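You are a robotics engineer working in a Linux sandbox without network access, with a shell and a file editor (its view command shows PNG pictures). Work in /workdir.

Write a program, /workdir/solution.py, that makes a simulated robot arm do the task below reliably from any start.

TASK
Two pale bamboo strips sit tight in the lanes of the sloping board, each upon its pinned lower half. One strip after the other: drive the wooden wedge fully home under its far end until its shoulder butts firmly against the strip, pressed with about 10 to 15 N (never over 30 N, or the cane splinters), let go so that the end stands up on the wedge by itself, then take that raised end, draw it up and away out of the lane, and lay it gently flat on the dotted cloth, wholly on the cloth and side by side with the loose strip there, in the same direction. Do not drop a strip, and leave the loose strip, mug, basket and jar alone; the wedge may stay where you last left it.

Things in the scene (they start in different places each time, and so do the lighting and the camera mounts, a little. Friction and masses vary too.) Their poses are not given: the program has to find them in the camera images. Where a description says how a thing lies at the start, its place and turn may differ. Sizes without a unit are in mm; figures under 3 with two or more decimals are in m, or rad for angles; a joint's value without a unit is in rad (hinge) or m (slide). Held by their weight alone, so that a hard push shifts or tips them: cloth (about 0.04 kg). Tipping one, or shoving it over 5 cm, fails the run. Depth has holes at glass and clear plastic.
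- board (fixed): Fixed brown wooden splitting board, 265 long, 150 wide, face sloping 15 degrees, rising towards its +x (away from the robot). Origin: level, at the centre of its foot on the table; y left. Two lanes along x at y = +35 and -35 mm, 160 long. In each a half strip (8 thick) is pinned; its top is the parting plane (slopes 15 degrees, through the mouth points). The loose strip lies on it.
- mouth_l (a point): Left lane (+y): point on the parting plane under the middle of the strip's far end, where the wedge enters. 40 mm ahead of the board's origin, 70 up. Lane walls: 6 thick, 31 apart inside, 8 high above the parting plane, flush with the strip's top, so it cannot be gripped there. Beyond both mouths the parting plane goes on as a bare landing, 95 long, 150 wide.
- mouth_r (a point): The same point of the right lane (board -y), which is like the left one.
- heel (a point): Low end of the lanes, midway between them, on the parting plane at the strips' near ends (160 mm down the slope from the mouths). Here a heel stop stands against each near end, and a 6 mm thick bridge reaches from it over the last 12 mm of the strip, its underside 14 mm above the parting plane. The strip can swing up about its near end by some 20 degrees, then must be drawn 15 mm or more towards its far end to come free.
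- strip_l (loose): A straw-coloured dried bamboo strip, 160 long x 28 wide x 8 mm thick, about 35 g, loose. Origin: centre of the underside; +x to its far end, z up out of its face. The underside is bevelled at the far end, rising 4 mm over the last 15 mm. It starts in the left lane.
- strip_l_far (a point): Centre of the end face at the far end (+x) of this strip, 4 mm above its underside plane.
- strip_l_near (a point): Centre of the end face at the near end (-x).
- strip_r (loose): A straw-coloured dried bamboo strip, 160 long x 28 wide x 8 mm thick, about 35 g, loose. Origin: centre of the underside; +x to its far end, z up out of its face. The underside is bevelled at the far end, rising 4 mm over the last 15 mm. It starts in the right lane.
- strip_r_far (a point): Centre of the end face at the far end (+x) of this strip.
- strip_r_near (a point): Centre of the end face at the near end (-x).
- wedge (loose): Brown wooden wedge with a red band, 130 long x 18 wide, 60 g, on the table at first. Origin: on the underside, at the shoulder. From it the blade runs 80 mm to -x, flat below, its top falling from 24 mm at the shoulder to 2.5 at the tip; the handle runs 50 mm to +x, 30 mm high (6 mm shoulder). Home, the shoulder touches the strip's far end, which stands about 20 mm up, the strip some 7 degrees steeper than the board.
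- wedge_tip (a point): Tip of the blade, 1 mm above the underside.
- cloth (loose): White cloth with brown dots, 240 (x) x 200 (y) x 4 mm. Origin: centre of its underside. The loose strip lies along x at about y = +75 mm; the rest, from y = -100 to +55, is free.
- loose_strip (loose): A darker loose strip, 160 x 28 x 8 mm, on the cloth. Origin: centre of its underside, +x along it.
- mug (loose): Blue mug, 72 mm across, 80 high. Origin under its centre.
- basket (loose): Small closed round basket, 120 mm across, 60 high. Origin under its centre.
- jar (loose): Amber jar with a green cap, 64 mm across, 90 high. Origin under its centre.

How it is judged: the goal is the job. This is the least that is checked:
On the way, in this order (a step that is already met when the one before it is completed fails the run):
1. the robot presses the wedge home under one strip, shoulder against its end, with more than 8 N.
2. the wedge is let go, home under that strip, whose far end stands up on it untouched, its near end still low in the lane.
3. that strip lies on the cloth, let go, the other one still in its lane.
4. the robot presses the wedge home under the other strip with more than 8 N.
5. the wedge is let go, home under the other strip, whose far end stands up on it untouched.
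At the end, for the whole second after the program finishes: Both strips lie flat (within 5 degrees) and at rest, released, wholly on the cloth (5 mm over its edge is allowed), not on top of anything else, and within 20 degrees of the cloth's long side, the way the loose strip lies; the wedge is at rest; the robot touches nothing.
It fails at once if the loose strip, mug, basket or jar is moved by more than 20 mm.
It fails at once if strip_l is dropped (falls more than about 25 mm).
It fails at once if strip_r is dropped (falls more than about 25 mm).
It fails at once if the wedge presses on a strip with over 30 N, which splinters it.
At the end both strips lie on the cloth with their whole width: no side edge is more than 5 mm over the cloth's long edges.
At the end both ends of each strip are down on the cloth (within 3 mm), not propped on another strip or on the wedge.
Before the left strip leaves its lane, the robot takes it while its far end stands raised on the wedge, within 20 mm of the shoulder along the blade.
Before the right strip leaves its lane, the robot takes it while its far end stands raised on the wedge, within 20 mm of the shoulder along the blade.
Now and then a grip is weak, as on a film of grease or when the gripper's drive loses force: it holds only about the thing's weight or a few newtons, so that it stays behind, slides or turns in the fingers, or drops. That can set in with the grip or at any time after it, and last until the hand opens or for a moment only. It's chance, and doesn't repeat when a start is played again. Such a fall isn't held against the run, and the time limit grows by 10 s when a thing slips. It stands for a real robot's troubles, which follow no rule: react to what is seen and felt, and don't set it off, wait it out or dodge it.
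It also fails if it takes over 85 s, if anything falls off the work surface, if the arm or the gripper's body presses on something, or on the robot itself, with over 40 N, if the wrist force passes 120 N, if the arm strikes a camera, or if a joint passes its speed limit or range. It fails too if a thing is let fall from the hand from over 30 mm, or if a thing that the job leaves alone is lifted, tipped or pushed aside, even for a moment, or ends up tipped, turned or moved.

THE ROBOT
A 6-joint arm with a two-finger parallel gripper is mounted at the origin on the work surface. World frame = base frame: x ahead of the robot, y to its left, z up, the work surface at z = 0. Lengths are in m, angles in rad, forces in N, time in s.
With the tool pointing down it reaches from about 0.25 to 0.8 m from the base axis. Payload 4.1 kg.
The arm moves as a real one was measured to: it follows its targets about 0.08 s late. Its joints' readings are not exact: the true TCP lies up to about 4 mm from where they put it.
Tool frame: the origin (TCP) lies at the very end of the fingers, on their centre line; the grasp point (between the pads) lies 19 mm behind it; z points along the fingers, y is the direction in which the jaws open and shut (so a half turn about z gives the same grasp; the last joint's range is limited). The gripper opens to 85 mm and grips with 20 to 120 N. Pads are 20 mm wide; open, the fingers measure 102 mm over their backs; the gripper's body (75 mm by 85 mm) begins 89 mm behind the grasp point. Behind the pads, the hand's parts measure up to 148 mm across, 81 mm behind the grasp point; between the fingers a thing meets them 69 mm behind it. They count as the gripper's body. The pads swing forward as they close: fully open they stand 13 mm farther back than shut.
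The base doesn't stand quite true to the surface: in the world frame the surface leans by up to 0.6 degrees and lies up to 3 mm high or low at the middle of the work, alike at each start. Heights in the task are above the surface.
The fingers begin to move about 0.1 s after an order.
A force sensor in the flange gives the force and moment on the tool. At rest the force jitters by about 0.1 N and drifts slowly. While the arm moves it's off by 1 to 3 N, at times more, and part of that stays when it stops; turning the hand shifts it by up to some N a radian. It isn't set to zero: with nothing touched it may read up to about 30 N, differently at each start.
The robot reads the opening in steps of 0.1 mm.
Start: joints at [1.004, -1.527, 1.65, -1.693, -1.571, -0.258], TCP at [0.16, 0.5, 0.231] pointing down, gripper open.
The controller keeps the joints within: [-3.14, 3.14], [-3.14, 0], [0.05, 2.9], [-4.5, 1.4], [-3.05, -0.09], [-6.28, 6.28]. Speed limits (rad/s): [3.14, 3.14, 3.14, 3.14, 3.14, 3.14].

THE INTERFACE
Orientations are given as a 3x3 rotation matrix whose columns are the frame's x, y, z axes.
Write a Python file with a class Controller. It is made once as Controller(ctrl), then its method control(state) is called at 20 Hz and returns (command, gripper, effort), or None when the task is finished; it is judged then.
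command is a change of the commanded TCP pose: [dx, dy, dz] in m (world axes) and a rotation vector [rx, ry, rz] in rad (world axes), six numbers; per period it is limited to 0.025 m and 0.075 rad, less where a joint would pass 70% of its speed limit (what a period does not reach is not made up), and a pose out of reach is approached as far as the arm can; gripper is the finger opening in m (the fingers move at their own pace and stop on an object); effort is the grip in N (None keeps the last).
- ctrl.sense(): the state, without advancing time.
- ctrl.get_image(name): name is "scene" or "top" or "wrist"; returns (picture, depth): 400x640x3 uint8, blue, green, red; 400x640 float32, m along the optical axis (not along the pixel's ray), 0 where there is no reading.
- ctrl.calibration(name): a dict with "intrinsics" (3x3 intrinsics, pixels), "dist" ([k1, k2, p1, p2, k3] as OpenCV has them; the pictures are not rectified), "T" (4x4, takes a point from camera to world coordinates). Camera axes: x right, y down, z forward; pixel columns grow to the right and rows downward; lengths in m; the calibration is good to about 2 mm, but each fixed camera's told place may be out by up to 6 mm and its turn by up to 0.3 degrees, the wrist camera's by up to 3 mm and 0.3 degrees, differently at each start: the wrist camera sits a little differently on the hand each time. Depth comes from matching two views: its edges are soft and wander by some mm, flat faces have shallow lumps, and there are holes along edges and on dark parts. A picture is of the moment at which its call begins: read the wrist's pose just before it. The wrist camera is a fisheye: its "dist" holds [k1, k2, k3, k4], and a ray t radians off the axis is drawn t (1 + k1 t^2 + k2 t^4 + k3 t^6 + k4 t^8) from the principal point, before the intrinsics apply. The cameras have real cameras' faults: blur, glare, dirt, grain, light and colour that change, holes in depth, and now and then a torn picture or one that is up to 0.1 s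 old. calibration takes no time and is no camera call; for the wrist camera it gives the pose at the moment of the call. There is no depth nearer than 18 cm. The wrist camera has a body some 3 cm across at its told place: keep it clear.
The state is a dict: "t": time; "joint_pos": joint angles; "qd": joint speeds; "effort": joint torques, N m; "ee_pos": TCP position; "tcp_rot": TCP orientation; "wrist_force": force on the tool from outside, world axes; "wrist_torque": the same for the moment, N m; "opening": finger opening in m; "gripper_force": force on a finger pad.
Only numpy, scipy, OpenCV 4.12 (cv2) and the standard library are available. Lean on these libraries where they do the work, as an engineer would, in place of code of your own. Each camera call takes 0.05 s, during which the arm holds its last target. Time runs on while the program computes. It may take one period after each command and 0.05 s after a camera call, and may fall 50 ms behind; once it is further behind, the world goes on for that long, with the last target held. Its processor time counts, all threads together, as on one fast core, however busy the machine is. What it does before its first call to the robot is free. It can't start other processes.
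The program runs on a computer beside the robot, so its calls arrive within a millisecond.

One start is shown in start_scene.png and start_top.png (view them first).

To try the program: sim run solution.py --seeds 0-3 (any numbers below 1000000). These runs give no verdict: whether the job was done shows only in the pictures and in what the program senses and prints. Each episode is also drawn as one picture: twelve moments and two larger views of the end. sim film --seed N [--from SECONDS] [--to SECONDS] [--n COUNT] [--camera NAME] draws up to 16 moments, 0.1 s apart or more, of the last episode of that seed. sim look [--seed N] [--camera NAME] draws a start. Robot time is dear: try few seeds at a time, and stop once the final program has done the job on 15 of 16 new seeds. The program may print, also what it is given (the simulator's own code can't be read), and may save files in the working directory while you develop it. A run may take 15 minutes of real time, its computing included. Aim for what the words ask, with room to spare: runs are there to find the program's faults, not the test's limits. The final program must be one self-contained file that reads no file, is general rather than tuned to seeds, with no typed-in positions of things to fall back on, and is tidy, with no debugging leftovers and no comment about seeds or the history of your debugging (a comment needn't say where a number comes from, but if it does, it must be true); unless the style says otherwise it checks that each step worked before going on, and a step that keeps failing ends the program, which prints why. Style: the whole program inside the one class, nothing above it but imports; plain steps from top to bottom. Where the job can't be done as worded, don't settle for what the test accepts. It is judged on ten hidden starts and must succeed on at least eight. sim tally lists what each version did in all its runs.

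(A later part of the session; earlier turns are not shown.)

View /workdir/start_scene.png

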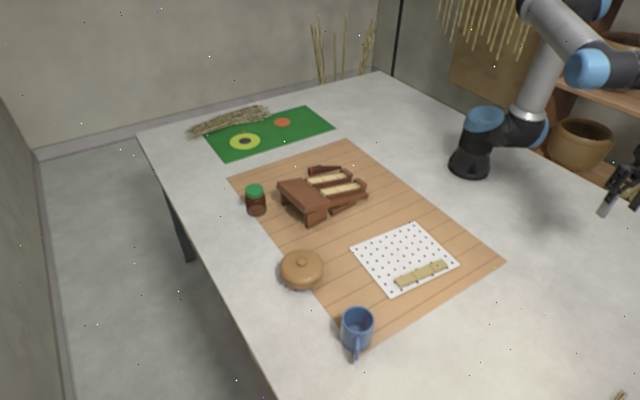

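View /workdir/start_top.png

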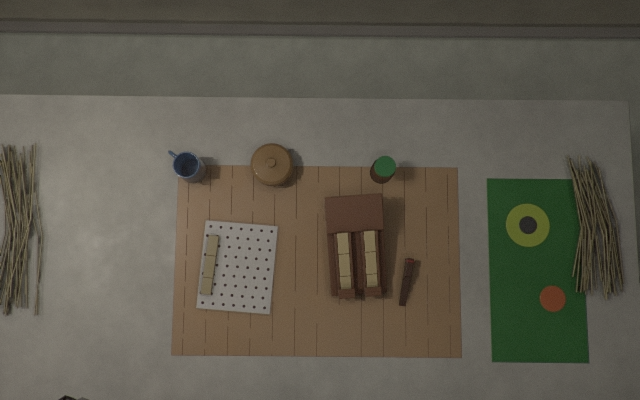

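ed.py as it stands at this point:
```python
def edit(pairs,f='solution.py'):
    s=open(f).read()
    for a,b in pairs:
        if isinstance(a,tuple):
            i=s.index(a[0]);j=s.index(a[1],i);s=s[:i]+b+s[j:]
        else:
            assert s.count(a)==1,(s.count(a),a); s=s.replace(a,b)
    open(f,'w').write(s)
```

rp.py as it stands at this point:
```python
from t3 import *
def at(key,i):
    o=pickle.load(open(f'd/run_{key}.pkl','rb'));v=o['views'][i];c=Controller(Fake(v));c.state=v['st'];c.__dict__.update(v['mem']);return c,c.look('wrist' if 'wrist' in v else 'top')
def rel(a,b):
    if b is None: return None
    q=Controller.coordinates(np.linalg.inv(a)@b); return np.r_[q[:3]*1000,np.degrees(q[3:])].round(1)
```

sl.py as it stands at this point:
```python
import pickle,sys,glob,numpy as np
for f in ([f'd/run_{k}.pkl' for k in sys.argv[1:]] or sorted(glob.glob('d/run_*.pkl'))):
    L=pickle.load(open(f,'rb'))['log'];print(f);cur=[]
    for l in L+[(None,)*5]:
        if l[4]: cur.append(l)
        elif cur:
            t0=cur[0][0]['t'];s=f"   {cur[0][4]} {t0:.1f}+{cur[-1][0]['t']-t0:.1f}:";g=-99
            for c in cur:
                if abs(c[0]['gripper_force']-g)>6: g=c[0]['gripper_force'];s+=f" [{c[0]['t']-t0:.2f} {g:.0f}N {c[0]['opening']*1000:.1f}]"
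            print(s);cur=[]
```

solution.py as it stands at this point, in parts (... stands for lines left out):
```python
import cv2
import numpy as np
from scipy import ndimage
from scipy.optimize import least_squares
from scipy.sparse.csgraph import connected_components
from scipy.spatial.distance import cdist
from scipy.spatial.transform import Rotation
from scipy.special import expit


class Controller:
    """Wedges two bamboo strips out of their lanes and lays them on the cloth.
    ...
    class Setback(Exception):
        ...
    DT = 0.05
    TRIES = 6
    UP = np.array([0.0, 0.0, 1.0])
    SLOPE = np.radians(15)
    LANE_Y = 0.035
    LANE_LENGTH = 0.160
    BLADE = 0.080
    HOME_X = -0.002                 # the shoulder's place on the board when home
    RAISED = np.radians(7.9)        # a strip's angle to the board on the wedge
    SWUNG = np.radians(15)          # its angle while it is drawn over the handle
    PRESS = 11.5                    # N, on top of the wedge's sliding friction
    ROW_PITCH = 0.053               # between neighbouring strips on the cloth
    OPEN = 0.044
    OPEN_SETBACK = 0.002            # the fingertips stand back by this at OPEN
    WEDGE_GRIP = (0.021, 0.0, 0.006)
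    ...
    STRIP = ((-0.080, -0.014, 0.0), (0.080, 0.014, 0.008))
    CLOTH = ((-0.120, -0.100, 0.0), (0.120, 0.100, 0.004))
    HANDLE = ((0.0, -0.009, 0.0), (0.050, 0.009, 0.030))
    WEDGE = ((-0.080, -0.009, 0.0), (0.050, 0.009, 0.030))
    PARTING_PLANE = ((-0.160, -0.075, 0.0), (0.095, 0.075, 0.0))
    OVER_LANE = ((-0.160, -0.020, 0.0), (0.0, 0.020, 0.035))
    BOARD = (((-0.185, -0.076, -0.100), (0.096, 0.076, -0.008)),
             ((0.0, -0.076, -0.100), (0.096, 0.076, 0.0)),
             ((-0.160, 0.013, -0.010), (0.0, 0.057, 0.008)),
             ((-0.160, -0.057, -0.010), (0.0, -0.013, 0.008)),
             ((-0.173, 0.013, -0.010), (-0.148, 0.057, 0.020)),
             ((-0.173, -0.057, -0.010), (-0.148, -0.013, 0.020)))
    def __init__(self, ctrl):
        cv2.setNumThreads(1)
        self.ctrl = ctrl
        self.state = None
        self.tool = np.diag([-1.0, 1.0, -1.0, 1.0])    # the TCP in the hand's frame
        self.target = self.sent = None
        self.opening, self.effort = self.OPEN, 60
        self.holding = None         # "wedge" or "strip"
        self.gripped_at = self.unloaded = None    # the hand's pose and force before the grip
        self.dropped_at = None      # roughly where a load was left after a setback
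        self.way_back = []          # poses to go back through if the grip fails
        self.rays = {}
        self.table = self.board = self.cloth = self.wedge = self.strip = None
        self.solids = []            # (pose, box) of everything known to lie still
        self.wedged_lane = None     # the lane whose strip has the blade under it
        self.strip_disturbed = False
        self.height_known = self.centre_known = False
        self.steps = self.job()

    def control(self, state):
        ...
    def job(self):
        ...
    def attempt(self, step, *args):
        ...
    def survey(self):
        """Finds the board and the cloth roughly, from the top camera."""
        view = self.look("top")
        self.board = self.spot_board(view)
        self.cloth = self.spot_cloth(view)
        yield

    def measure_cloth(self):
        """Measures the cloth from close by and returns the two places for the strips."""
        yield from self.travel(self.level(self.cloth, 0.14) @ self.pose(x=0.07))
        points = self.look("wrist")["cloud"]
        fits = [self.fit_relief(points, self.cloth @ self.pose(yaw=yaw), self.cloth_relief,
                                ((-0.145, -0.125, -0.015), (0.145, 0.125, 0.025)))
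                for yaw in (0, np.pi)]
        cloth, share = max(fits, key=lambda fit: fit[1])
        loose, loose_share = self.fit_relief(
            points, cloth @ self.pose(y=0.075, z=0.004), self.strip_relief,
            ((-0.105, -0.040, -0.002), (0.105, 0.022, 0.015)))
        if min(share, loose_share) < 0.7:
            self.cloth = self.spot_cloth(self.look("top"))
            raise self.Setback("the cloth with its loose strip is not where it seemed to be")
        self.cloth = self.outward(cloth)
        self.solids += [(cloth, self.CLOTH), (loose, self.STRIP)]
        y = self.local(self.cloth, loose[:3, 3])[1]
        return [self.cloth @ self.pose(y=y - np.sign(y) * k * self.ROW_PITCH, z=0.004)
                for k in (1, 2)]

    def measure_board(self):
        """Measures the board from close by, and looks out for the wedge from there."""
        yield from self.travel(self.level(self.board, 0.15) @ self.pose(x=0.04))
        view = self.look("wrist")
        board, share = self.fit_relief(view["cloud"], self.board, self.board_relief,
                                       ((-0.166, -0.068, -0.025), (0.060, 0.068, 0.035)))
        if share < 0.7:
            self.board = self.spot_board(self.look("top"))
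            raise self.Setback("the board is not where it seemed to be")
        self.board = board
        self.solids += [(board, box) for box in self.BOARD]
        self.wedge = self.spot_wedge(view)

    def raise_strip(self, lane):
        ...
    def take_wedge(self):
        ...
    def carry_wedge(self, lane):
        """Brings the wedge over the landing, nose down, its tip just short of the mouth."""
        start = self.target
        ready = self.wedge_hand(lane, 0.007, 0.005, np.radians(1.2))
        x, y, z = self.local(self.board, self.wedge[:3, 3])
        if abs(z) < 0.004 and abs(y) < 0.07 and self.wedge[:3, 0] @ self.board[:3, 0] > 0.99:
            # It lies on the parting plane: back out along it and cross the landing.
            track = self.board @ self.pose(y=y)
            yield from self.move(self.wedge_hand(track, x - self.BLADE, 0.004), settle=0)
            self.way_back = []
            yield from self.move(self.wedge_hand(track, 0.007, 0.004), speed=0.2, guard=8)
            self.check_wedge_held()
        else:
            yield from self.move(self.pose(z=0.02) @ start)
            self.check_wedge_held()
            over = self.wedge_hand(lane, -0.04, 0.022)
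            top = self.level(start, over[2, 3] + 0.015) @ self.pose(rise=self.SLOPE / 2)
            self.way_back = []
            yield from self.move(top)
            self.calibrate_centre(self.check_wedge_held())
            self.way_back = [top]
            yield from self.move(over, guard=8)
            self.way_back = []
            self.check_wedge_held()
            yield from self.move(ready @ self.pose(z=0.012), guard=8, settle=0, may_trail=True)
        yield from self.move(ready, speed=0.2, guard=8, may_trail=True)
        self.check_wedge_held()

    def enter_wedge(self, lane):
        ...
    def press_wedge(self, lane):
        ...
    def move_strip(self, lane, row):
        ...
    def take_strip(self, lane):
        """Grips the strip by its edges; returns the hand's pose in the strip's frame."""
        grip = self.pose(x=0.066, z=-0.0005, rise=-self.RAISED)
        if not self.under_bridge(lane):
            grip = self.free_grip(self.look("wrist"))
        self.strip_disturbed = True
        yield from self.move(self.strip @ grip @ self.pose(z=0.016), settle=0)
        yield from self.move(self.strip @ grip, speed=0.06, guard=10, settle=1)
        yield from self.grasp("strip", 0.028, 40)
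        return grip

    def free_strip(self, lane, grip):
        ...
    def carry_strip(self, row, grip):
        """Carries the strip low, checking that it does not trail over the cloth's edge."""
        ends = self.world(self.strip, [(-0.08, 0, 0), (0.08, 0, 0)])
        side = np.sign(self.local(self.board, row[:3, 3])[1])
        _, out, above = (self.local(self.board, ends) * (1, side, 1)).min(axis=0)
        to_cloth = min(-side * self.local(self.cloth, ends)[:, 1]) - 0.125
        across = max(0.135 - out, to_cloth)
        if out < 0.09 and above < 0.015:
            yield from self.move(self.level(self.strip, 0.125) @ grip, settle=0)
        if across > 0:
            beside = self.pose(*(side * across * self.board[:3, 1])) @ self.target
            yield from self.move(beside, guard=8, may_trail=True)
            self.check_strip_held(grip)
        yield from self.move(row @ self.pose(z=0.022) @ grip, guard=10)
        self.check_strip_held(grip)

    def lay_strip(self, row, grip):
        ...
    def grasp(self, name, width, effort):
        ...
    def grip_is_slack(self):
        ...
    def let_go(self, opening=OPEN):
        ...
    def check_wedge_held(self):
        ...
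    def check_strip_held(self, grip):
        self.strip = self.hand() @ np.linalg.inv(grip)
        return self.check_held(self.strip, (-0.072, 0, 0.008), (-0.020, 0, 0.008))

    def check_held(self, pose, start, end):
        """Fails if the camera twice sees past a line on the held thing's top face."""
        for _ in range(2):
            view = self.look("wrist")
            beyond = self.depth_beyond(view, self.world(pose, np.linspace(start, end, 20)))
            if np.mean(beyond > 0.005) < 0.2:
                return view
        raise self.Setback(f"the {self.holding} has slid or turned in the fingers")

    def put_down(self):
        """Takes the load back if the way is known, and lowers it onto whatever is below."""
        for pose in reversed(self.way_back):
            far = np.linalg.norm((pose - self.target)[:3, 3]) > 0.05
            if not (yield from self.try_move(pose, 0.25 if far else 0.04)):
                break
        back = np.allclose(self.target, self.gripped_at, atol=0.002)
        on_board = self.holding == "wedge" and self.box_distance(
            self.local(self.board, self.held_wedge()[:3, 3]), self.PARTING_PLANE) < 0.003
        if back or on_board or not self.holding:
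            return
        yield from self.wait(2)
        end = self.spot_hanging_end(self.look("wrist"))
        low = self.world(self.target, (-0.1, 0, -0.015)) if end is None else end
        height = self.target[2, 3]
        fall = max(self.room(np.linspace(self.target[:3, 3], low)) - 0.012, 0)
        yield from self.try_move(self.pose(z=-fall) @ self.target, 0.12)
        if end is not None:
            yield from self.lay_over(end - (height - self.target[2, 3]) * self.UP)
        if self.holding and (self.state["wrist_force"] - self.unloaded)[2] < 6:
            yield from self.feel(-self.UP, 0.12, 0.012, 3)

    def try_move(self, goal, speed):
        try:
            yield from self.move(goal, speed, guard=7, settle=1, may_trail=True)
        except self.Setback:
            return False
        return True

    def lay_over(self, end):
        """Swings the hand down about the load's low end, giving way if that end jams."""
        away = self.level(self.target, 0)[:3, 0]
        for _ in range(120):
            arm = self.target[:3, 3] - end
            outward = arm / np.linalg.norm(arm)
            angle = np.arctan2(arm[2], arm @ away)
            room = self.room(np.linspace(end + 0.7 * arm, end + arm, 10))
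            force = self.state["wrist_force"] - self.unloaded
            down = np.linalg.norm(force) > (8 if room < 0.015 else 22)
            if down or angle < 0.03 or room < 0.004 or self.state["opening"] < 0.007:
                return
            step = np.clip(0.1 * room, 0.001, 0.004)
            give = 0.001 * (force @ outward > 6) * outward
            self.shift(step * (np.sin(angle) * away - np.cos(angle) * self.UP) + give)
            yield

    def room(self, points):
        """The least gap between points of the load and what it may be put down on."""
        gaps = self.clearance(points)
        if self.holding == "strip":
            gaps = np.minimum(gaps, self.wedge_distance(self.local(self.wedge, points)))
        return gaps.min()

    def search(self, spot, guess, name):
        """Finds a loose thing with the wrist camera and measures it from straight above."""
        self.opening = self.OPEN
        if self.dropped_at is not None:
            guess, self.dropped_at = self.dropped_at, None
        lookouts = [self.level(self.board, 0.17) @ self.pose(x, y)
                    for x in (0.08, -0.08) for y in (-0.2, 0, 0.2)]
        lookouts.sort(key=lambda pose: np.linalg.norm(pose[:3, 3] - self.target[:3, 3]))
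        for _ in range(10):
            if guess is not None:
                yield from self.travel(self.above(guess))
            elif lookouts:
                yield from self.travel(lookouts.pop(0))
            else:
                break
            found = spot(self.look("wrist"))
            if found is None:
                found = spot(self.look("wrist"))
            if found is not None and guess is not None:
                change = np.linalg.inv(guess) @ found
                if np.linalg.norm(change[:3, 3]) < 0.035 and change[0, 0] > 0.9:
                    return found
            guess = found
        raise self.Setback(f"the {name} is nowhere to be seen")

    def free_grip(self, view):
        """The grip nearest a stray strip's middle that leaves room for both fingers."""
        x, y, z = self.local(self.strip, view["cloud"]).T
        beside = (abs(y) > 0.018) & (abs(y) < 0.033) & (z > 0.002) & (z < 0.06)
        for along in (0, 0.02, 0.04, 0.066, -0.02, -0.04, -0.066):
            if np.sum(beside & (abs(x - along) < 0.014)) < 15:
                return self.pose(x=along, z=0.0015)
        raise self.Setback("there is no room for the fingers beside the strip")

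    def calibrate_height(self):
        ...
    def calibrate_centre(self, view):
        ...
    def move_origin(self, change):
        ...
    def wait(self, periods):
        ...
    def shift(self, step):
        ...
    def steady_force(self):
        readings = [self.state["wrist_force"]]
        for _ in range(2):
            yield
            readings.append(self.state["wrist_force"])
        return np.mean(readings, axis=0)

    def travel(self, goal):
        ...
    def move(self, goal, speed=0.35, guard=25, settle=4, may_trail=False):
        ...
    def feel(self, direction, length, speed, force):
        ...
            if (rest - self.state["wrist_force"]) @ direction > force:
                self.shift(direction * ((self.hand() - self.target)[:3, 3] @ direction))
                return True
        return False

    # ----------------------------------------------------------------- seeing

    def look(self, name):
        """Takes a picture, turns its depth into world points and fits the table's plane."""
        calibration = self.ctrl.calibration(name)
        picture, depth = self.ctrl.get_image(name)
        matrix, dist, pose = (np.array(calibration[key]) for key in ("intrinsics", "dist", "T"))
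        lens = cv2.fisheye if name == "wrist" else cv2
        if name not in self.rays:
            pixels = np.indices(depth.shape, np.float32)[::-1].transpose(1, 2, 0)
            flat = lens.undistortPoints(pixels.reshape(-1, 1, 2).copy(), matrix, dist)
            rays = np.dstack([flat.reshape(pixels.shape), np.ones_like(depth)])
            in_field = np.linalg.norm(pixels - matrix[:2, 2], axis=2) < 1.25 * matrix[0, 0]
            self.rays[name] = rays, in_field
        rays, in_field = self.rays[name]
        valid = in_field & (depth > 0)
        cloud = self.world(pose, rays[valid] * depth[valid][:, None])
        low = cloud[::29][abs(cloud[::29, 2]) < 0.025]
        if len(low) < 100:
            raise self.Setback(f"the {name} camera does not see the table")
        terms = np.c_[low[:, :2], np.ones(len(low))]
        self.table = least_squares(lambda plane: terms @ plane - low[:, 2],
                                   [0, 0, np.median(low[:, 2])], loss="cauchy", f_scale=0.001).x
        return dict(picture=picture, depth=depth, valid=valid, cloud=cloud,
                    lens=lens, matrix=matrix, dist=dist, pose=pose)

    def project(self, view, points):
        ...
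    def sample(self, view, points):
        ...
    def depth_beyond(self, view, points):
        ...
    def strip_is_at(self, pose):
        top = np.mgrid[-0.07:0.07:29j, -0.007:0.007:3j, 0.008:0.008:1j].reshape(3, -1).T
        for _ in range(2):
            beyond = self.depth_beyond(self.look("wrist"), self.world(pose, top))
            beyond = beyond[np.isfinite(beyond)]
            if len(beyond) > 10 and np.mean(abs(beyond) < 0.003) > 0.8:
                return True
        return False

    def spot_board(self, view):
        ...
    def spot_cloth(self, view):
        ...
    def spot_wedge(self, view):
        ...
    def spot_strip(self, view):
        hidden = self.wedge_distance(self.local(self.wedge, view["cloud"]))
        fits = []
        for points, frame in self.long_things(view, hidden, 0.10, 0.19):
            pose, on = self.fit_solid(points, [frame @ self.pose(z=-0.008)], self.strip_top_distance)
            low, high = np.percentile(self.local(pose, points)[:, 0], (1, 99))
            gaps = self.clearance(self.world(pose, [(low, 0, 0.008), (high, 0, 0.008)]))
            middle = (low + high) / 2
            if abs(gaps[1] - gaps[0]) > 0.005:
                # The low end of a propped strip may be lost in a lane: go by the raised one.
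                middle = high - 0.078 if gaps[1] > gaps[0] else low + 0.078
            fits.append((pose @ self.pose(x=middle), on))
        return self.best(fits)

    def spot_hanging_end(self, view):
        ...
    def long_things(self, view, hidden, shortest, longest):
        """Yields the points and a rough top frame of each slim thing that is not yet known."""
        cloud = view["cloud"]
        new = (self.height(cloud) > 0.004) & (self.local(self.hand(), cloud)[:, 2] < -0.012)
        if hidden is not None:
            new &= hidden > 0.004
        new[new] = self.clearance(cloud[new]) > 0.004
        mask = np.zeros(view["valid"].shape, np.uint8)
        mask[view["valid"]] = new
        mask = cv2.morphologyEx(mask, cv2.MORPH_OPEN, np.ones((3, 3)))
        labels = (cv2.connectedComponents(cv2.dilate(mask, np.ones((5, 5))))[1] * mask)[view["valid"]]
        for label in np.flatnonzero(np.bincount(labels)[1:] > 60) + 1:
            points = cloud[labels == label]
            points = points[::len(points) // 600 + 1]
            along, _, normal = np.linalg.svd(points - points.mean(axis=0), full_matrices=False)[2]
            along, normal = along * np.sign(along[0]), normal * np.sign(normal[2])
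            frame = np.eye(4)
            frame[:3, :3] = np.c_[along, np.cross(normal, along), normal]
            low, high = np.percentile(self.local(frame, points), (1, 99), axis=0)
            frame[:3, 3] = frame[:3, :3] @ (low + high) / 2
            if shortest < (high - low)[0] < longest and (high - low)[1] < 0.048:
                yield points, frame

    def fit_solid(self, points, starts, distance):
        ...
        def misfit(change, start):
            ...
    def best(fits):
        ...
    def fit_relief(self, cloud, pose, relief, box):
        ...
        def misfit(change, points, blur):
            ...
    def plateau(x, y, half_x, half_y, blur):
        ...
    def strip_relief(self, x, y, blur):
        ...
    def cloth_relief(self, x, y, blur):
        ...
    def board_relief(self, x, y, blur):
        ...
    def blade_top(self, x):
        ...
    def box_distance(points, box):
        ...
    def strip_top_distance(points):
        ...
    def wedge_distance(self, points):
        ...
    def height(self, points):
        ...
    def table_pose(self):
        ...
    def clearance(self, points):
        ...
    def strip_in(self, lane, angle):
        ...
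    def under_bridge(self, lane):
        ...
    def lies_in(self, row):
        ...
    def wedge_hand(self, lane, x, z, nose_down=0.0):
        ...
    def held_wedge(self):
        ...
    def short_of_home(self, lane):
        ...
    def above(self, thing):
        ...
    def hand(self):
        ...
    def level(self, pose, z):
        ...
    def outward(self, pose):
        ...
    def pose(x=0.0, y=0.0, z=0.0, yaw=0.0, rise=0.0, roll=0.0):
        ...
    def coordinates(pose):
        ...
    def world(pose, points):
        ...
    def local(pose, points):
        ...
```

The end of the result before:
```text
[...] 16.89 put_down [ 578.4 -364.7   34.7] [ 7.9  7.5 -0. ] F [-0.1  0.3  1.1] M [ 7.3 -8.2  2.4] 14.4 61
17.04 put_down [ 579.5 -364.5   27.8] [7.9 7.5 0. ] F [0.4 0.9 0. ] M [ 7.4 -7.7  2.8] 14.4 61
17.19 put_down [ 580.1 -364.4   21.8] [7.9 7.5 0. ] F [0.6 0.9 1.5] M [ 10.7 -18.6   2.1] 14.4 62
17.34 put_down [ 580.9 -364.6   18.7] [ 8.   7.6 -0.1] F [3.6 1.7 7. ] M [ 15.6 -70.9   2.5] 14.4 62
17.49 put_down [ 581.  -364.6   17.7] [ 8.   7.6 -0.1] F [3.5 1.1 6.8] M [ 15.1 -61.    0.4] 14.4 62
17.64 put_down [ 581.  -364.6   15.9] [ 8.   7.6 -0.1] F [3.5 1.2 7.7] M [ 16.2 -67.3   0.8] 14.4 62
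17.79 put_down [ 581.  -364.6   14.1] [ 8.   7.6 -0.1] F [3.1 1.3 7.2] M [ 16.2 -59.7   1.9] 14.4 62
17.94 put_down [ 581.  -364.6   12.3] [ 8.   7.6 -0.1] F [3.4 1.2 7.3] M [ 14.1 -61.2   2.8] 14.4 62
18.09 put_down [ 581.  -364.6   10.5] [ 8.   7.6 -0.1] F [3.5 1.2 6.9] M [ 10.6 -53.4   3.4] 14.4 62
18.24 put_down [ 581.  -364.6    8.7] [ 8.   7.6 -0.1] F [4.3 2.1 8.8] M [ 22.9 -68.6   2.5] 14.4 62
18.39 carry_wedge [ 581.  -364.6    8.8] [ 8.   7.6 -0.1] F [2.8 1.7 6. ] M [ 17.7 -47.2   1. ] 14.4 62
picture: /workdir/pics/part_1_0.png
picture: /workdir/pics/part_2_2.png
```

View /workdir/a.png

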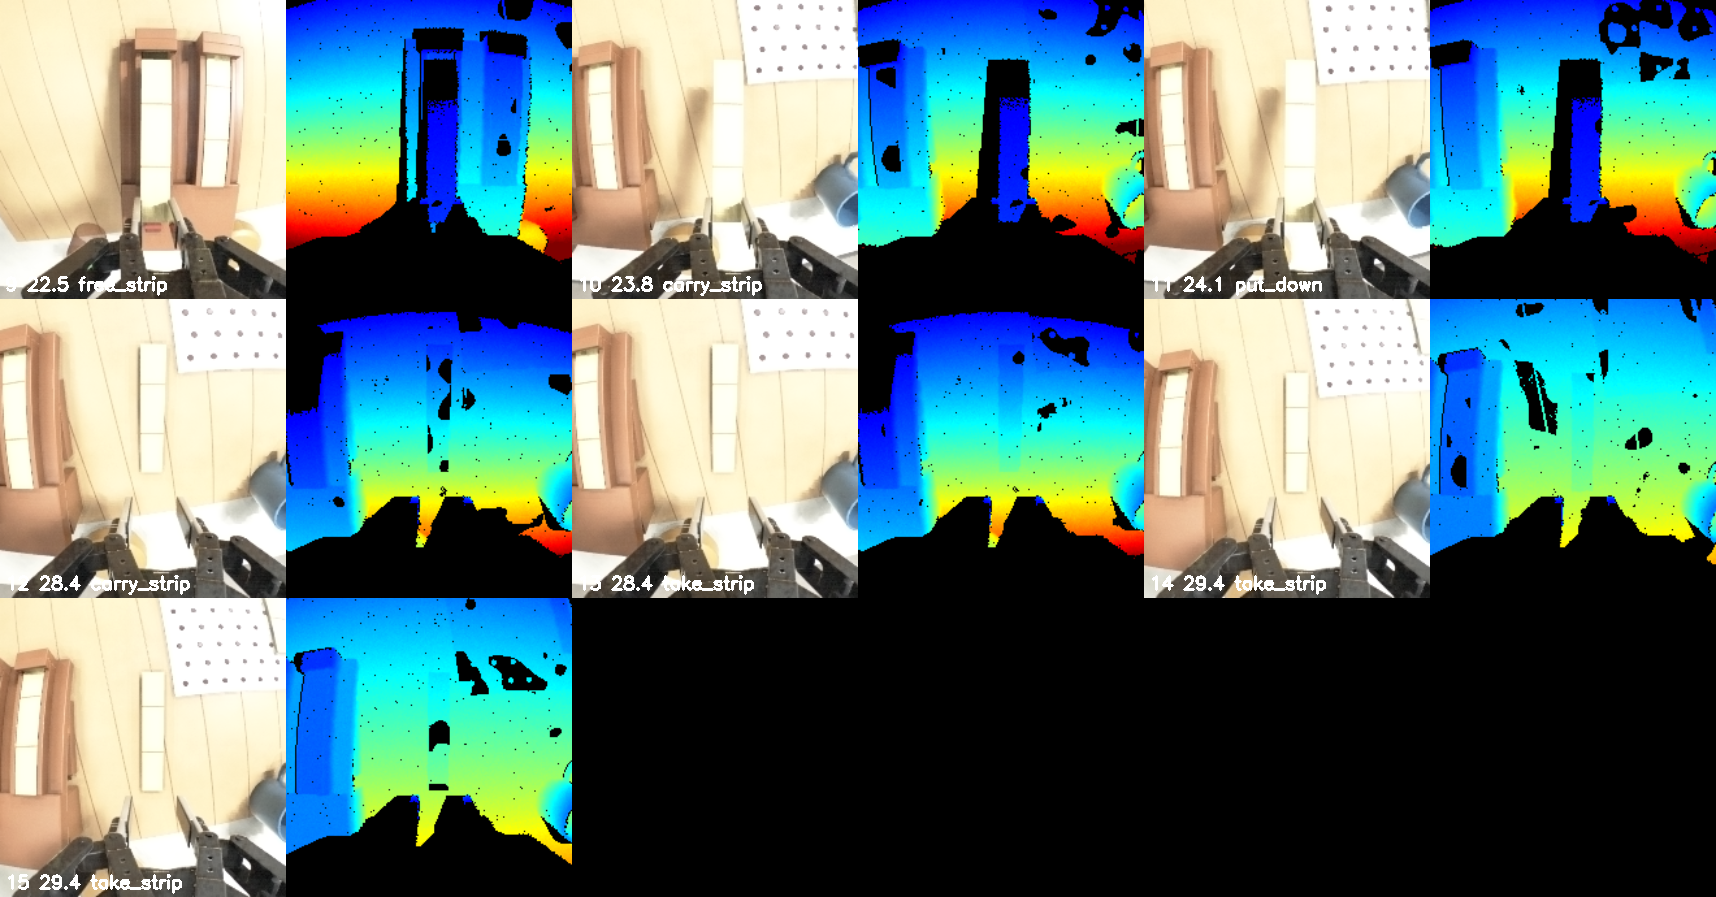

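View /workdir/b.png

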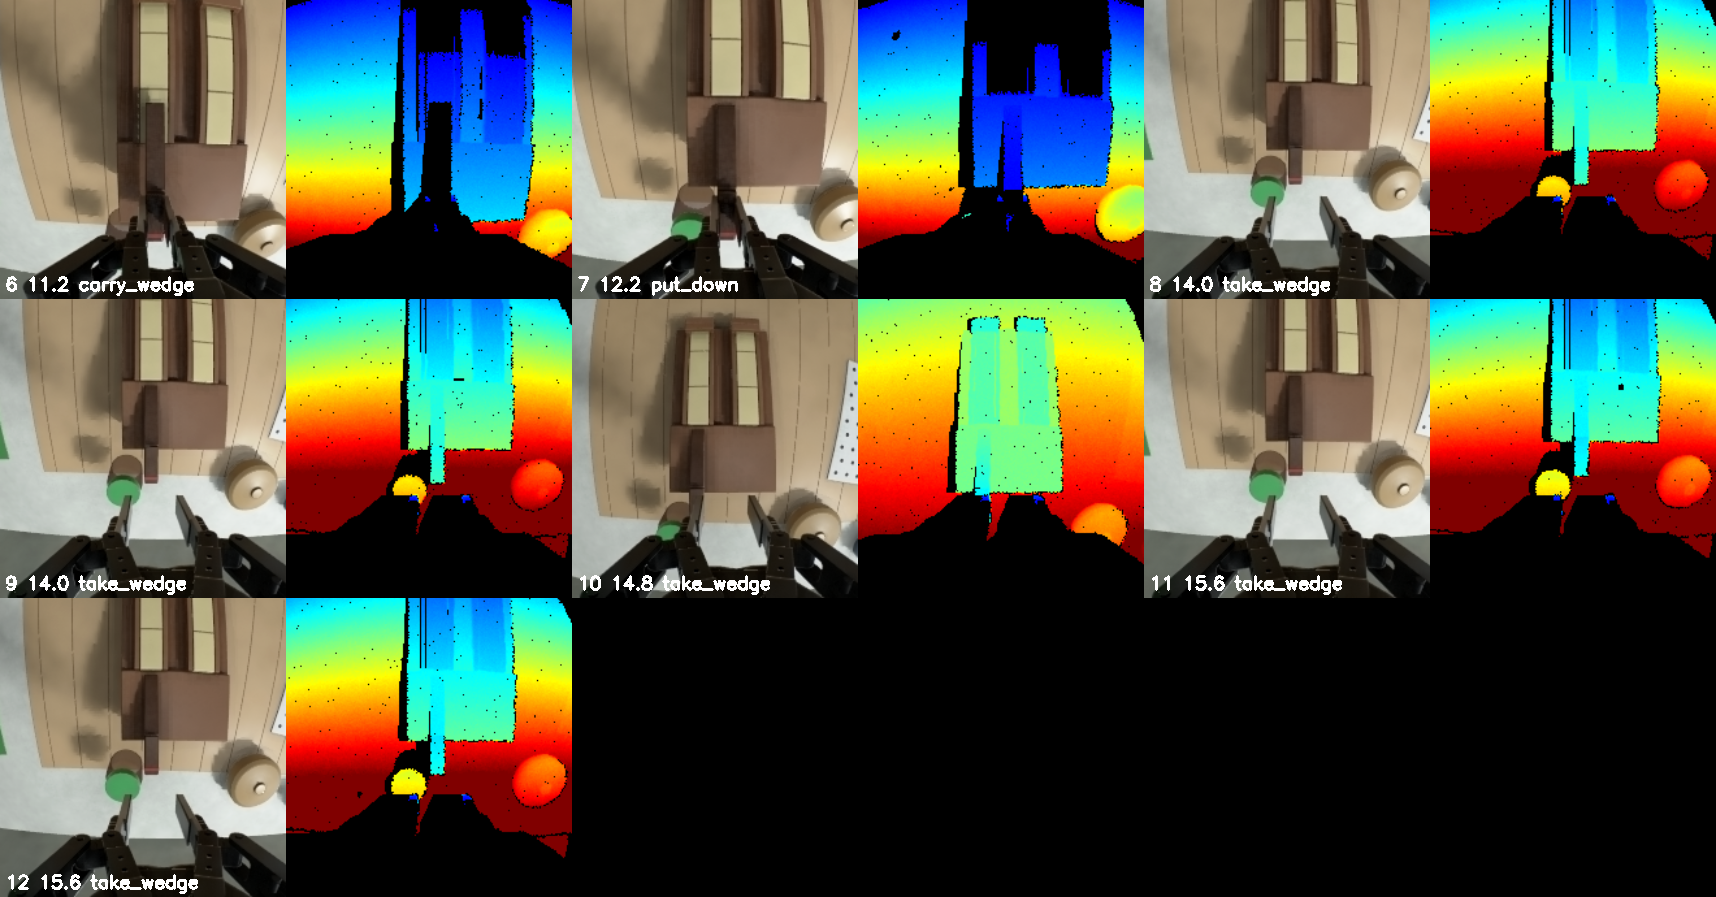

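```bash
cd /workdir; python3 - <<'E'
from ed import edit
edit([
('''    def look(self, name):
        """Takes a picture, turns its depth into world points and fits the table's plane."""
        calibration = self.ctrl.calibration(name)
        picture, depth = self.ctrl.get_image(name)
''','''    def look(self, name, careful=False):
        """Takes a picture, turns its depth into world points and fits the table's plane.

        A careful look takes the median of three depth images, and fills holes from any of them.
        """
        calibration = self.ctrl.calibration(name)
        picture, depth = self.ctrl.get_image(name)
        if careful:
            second, third = (self.ctrl.get_image(name)[1] for _ in range(2))
            low, high = np.minimum(second, third), np.maximum(second, third)
            median = np.clip(depth, low, high)
            depth = np.where(median > 0, median, np.maximum(depth, high))
'''),
('view = self.look("top")','view = self.look("top", careful=True)'),
('points = self.look("wrist")["cloud"]','points = self.look("wrist", careful=True)["cloud"]'),
('''view = self.look("wrist")
        board, share''','''view = self.look("wrist", careful=True)
        board, share'''),
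('''            found = spot(self.look("wrist"))
            if found is None:
                found = spot(self.look("wrist"))
''','''            found = spot(self.look("wrist", careful=True))
'''),
('self.free_grip(self.look("wrist"))','self.free_grip(self.look("wrist", careful=True))'),
(("        for _ in range(2):\n            beyond = self.depth_beyond(self.look","            beyond = beyond[np"),'''        for careful in (False, True):
            beyond = self.depth_beyond(self.look("wrist", careful), self.world(pose, top))
'''),
(("        labels = (cv2.connectedComponents","        for label in np.flatnonzero"),'''        cloud = cloud[mask[view["valid"]] > 0]
        cells, cell_of = np.unique(np.round(cloud / 0.005), axis=0, return_inverse=True)
        tree = KDTree(cells)
        labels = connected_components(tree.sparse_distance_matrix(tree, 1.8))[1][cell_of]
'''),
("np.flatnonzero(np.bincount(labels)[1:] > 60) + 1","np.flatnonzero(np.bincount(labels) > 60)"),
("from scipy.spatial.distance","from scipy.spatial import KDTree\nfrom scipy.spatial.distance"),
("            fits.append((pose @ self.pose(x=middle), on))","""            *place, roll = self.coordinates(pose @ self.pose(x=middle))
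            fits.append((self.pose(*place, roll if abs(roll) > 0.12 else 0.0), on))"""),
(("        beside = (abs(y) > 0.018)","        raise self.Setback(\"there is no room"),'''        beside = (abs(y) > 0.019) & (abs(y) < 0.033) & (z < 0.06)
        for along in (0, 0.02, 0.04, 0.066, -0.02, -0.04, -0.066):
            ground = np.percentile(np.r_[z[beside & (abs(x - along) < 0.014)], 0], 93)
            if ground < 0.0045:
                return self.pose(x=along, z=max(ground, 0.0015))
'''),
("""            self.way_back = []
            self.check_wedge_held()
            yield from self.move(ready @ self.pose(z=0.012), guard=8, settle=0, may_trail=True)
""","""            behind = ready @ self.pose(z=0.012)
            self.way_back = [landed, behind]
            self.check_wedge_held()
            yield from self.move(behind, guard=8, settle=0, may_trail=True)
        self.way_back = [landed]
"""),
("        x, y, z = self.local(self.board, self.wedge[:3, 3])\n","        landed = self.wedge_hand(lane, 0.003, 0.001)\n        x, y, z = self.local(self.board, self.wedge[:3, 3])\n"),
("self.PARTING_PLANE) < 0.003","self.PARTING_PLANE) < 0.005"),
("self.try_move(pose, 0.25 if far else 0.04)","self.try_move(pose, 0.25 if far else 0.04, 11)"),
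("self.target, 0.12)\n","self.target, 0.12, 6)\n"),
("def try_move(self, goal, speed):","def try_move(self, goal, speed, guard):"),("speed, guard=7,","speed, guard,"),
(("        if end is not None:\n            yield from self.lay_over","    def try_move"),'''        low = low - (height - self.target[2, 3]) * self.UP
        if end is not None:
            yield from self.lay_over(low)
        if self.holding and (self.state["wrist_force"] - self.unloaded)[2] < 6:
            yield from self.feel(-self.UP, self.room_at_hand(low) + 0.004, 0.012, 3)

'''),
("room = self.room(np.linspace(end + 0.7 * arm, end + arm, 10))","room = self.room_at_hand(end)"),
("    def room(self",'''    def room_at_hand(self, end):
        return self.room(np.linspace(self.target[:3, 3], end, 30)[:10])

    def room(self'''),
("""            yield from self.move(beside, guard=8, may_trail=True)
            self.check_strip_held(grip)
""","""            yield from self.move(beside, guard=8, may_trail=True)
            # A strip is put down nearer the robot, since laying it over moves the hand outward.
            self.way_back = [self.pose(*(-0.06 * self.cloth[:3, 0])) @ beside]
            self.check_strip_held(grip)
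            self.way_back = []
"""),
("""        self.strip = self.hand() @ np.linalg.inv(grip)
""","""        self.strip = self.hand() @ np.linalg.inv(grip)
        if self.grip_is_slack():
            raise self.Setback("the grip on the strip has gone slack")
"""),
("# poses to go back through if the grip fails","# poses to go through, last first, if the grip fails"),
])
E
python3 -c "
from rp import *
for i in range(8,13):
    c,v=at(502951,i);print(rel(c.board,tm(c.spot_wedge,v)))
for i in range(12,16):
    c,v=at(495795,i);print(rel(np.eye(4),tm(c.spot_strip,v)))
v['cloud'][:,2]=0;print(c.spot_strip(v),c.spot_wedge(v))
"
cat > mk.sh <<'E'
cat solution.py logger.py > dev.py; echo "PLANS=$1" >> dev.py; cat inject.py >> dev.py
E
sh mk.sh "{495795:('carry_strip',1,.3,.02792,99),478447:('carry_strip',2,.3,.0279,.5),489915:('carry_wedge',1,1.7,.01785,.5),502951:('carry_strip',1,.45,.031,.25)}"
sim run dev.py --seeds 0-3 | grep -v -E "measure_|enter_w|free_s|carry_"; python3 sl.py 495795 478447 489915 502951
```

```text
    spot_wedge 0.053
[ 85.9 -36.   -0.   -0.4  -0.    0. ]
    spot_wedge 0.046
[ 86.  -35.8   0.    0.   -0.    0. ]
    spot_wedge 0.066
[ 81.7 -35.3   0.    0.1  -0.    0. ]
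    spot_wedge 0.076
[ 85.6 -36.   -0.    0.   -0.    0. ]
    spot_wedge 0.043
[ 85.4 -36.6  -0.   -1.3  -0.    0. ]
    spot_strip 0.023
[623.2 145.1   2.1  -9.9   0.    0. ]
    spot_strip 0.02
[623.6 144.3   2.1  -9.8  -0.    0. ]
    spot_strip 0.046
[624.8 144.7   1.8  -9.8   0.   -0. ]
    spot_strip 0.027
None
None None
seed 0: stopped at 55.28 s: the program stopped with an error, or used up its computing time (55.28 s, 0.13 s of it while the program computed)
  peaks (forces smoothed over 0.04 s; joint_speed as a share of its limit): {'wrist_N': 13.87, 'joint_speed': 0.63}
  printed:
    Traceback (most recent call last):
      File "/workdir/dev.py", line 945, in control
        r=super().control(st)
      File "/workdir/dev.py", line 920, in control
        if r is None or 84<st['t']<84.06: pickle.dump(dict(log=s.log,views=s.views,board=s.board),open(f'/workdir/d/run_{s.key}.pkl','wb'))
                                          ~~~~~~~~~~~^^^^^^^^^^^^^^^^^^^^^^^^^^^^^^^^^^^^^^^^^^^^^^^^^^^^^^^^^^^^^^^^^^^^^^^^^^^^^^^^^^^^^^
    OSError: [Errno 27] File too large
    key 495795
      9.7 take_wedge dF 6.4 op 14.4 gf 61 [ -90.6 -360.1  -49.6   -8.4  -14.8   -2.3]
      19.2 press_wedge dF 12.2 op 14.4 gf 61 [-2.2 -0.1  1.5  0.   0.8 -0. ]
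      21.5 take_strip dF 8.1 op 24.8 gf 40 
    24.2 s, move_strip: the grip on the strip has gone slack
      28.0 put_down dF 2.2 op 27.9 gf 5 
      31.0 take_strip dF 6.9 op 24.6 gf 40 
      35.6 lay_strip dF 4.8 op 38.0 gf 0 
      39.7 take_wedge dF 11.8 op 14.6 gf 60 [ -2.  -36.9  -0.    0.4  -0.    0. ]
      47.0 press_wedge dF 12.7 op 14.6 gf 60 [-1.  -0.1  0.9 -0.   0.7 -0. ]
      49.3 take_strip dF 8.6 op 24.8 gf 40 
      55.2 lay_strip dF 3.1 op 38.0 gf 0 
    Both strips lie on the cloth.
seed 1: stopped at 60.28 s: the program stopped with an error, or used up its computing time (60.28 s, 0.12 s of it while the program computed)
  peaks (forces smoothed over 0.04 s; joint_speed as a share of its limit): {'wrist_N': 18.52, 'joint_speed': 0.62}
  printed:
    Traceback (most recent call last):
      File "/workdir/dev.py", line 945, in control
        r=super().control(st)
      File "/workdir/dev.py", line 920, in control
        if r is None or 84<st['t']<84.06: pickle.dump(dict(log=s.log,views=s.views,board=s.board),open(f'/workdir/d/run_{s.key}.pkl','wb'))
                                          ~~~~~~~~~~~^^^^^^^^^^^^^^^^^^^^^^^^^^^^^^^^^^^^^^^^^^^^^^^^^^^^^^^^^^^^^^^^^^^^^^^^^^^^^^^^^^^^^^
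    OSError: [Errno 27] File too large
    key 478447
      9.1 take_wedge dF 15.0 op 14.5 gf 60 [-258.3 -203.3   -2.5  -14.4  -14.6   -3.8]
      18.5 press_wedge dF 13.0 op 14.5 gf 61 [-1.3 -0.1  1.2  0.   0.8 -0. ]
      20.8 take_strip dF 7.6 op 24.8 gf 40 
      26.6 lay_strip dF 3.8 op 38.0 gf 0 
      30.5 take_wedge dF 13.9 op 14.6 gf 60 [ -1.9 -37.3  -0.    0.6  -0.    0. ]
    34.5 s, raise_strip: the grip on the wedge has gone slack
      34.7 put_down dF 0.0 op 17.6 gf 7 
      37.8 take_wedge dF 10.2 op 14.5 gf 61 [68.7 33.8  0.  -1.1 -0.   0. ]
      41.3 press_wedge dF 12.8 op 14.5 gf 61 [-2.6 -0.1  1.8  0.   0.7 -0. ]
      43.6 take_strip dF 8.0 op 25.2 gf 37 
    43.7 s, move_strip: the grip on the strip has gone slack
      44.0 put_down dF 0.5 op 28.0 gf 1 
      46.9 take_strip dF 9.9 op 24.8 gf 40 
    49.4 s, move_strip: the strip has slid or turned in the fingers
      53.3 put_down dF 5.5 op 24.7 gf 47 
      56.3 take_strip dF 4.6 op 24.6 gf 40 
      60.2 lay_strip dF 7.8 op 38.0 gf 0 
    Both strips lie on the cloth.
seed 2: stopped at 57.48 s: the program stopped with an error, or used up its computing time (57.48 s, 0.13 s of it while the program computed)
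  peaks (forces smoothed over 0.04 s; joint_speed as a share of its limit): {'wrist_N': 14.05, 'joint_speed': 0.64}
  printed:
    Exception ignored in: <_io.BufferedWriter name='/workdir/d/run_489915.pkl'>
    Traceback (most recent call last):
      File "/workdir/dev.py", line 920, in control
        if r is None or 84<st['t']<84.06: pickle.dump(dict(log=s.log,views=s.views,board=s.board),open(f'/workdir/d/run_{s.key}.pkl','wb'))
    OSError: [Errno 27] File too large
    Traceback (most recent call last):
      File "/workdir/dev.py", line 945, in control
        r=super().control(st)
      File "/workdir/dev.py", line 920, in control
        if r is None or 84<st['t']<84.06: pickle.dump(dict(log=s.log,views=s.views,board=s.board),open(f'/workdir/d/run_{s.key}.pkl','wb'))
                                          ~~~~~~~~~~~^^^^^^^^^^^^^^^^^^^^^^^^^^^^^^^^^^^^^^^^^^^^^^^^^^^^^^^^^^^^^^^^^^^^^^^^^^^^^^^^^^^^^^
    OSError: [Errno 27] File too large
    key 489915
      9.1 take_wedge dF 6.2 op 14.4 gf 61 [ -27.9 -250.7  -64.5   18.2  -14.4    4.6]
    11.0 s, raise_strip: the grip on the wedge has gone slack
      13.7 put_down dF 9.2 op 14.0 gf 66 
      16.9 take_wedge dF 4.4 op 14.4 gf 61 [ -24.9 -249.5  -65.    19.5  -14.3    4.8]
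      25.6 press_wedge dF 12.6 op 14.4 gf 61 [-1.6 -0.1  2.   0.   0.7 -0. ]
      27.9 take_strip dF 10.0 op 24.8 gf 40 
    28.0 s, move_strip: the grip on the strip has gone slack
      28.4 put_down dF 0.4 op 27.8 gf 3 
      31.2 take_strip dF 9.4 op 24.8 gf 40 
      37.2 lay_strip dF 3.3 op 38.0 gf 0 
      41.0 take_wedge dF 14.4 op 14.6 gf 60 [ -1.5 -35.1   0.   -1.3  -0.    0. ]
      48.3 press_wedge dF 12.9 op 14.6 gf 60 [-0.8 -0.1  0.5  0.   0.7 -0. ]
      50.6 take_strip dF 9.4 op 24.8 gf 40 
    54.0 s, move_strip: the strip has slid or turned in the fingers
      56.0 put_down dF 2.7 op 26.6 gf 19 
    Both strips lie on the cloth.
seed 3: stopped at 55.03 s: the program stopped with an error, or used up its computing time (55.03 s, 0.13 s of it while the program computed)
  peaks (forces smoothed over 0.04 s; joint_speed as a share of its limit): {'wrist_N': 13.89, 'joint_speed': 0.63}
  printed:
    Traceback (most recent call last):
      File "/workdir/dev.py", line 945, in control
        r=super().control(st)
      File "/workdir/dev.py", line 920, in control
        if r is None or 84<st['t']<84.06: pickle.dump(dict(log=s.log,views=s.views,board=s.board),open(f'/workdir/d/run_{s.key}.pkl','wb'))
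                                          ~~~~~~~~~~~^^^^^^^^^^^^^^^^^^^^^^^^^^^^^^^^^^^^^^^^^^^^^^^^^^^^^^^^^^^^^^^^^^^^^^^^^^^^^^^^^^^^^^
    OSError: [Errno 27] File too large
    key 502951
      9.3 take_wedge dF 7.4 op 14.4 gf 61 [ -34.4 -190.7  -63.9   24.4  -13.7    6.1]
      18.2 press_wedge dF 13.1 op 14.4 gf 61 [-2.4 -0.1  0.9  0.   0.7 -0. ]
      20.5 take_strip dF 8.6 op 24.8 gf 40 
    23.1 s, move_strip: the strip has slipped out of the fingers
      27.8 take_strip dF 6.7 op 24.7 gf 40 
      32.6 lay_strip dF 6.6 op 38.0 gf 0 
    36.5 s, raise_strip: the grip on the wedge has gone slack
      36.7 put_down dF 0.3 op 16.7 gf 23 
      39.8 take_wedge dF 13.2 op 14.5 gf 60 [ -2.1 -38.   -0.   -0.1  -0.   -0. ]
      47.1 press_wedge dF 12.8 op 14.5 gf 60 [-0.4 -0.1  0.6  0.   0.7 -0. ]
      49.4 take_strip dF 9.1 op 24.8 gf 40 
      55.0 lay_strip dF 2.8 op 38.0 gf 0 
    Both strips lie on the cloth.
seed 0 drawn, picture: /workdir/pics/film_21_0.png
seed 1 drawn, picture: /workdir/pics/film_21_1.png
seed 2 drawn, picture: /workdir/pics/film_21_2.png
seed 3 drawn, picture: /workdir/pics/film_21_3.png
4 run
Traceback (most recent call last):
  File "/workdir/sl.py", line 3, in <module>
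    L=pickle.load(open(f,'rb'))['log'];print(f);cur=[]
      ~~~~~~~~~~~^^^^^^^^^^^^^^
_pickle.UnpicklingError: pickle data was truncated
```

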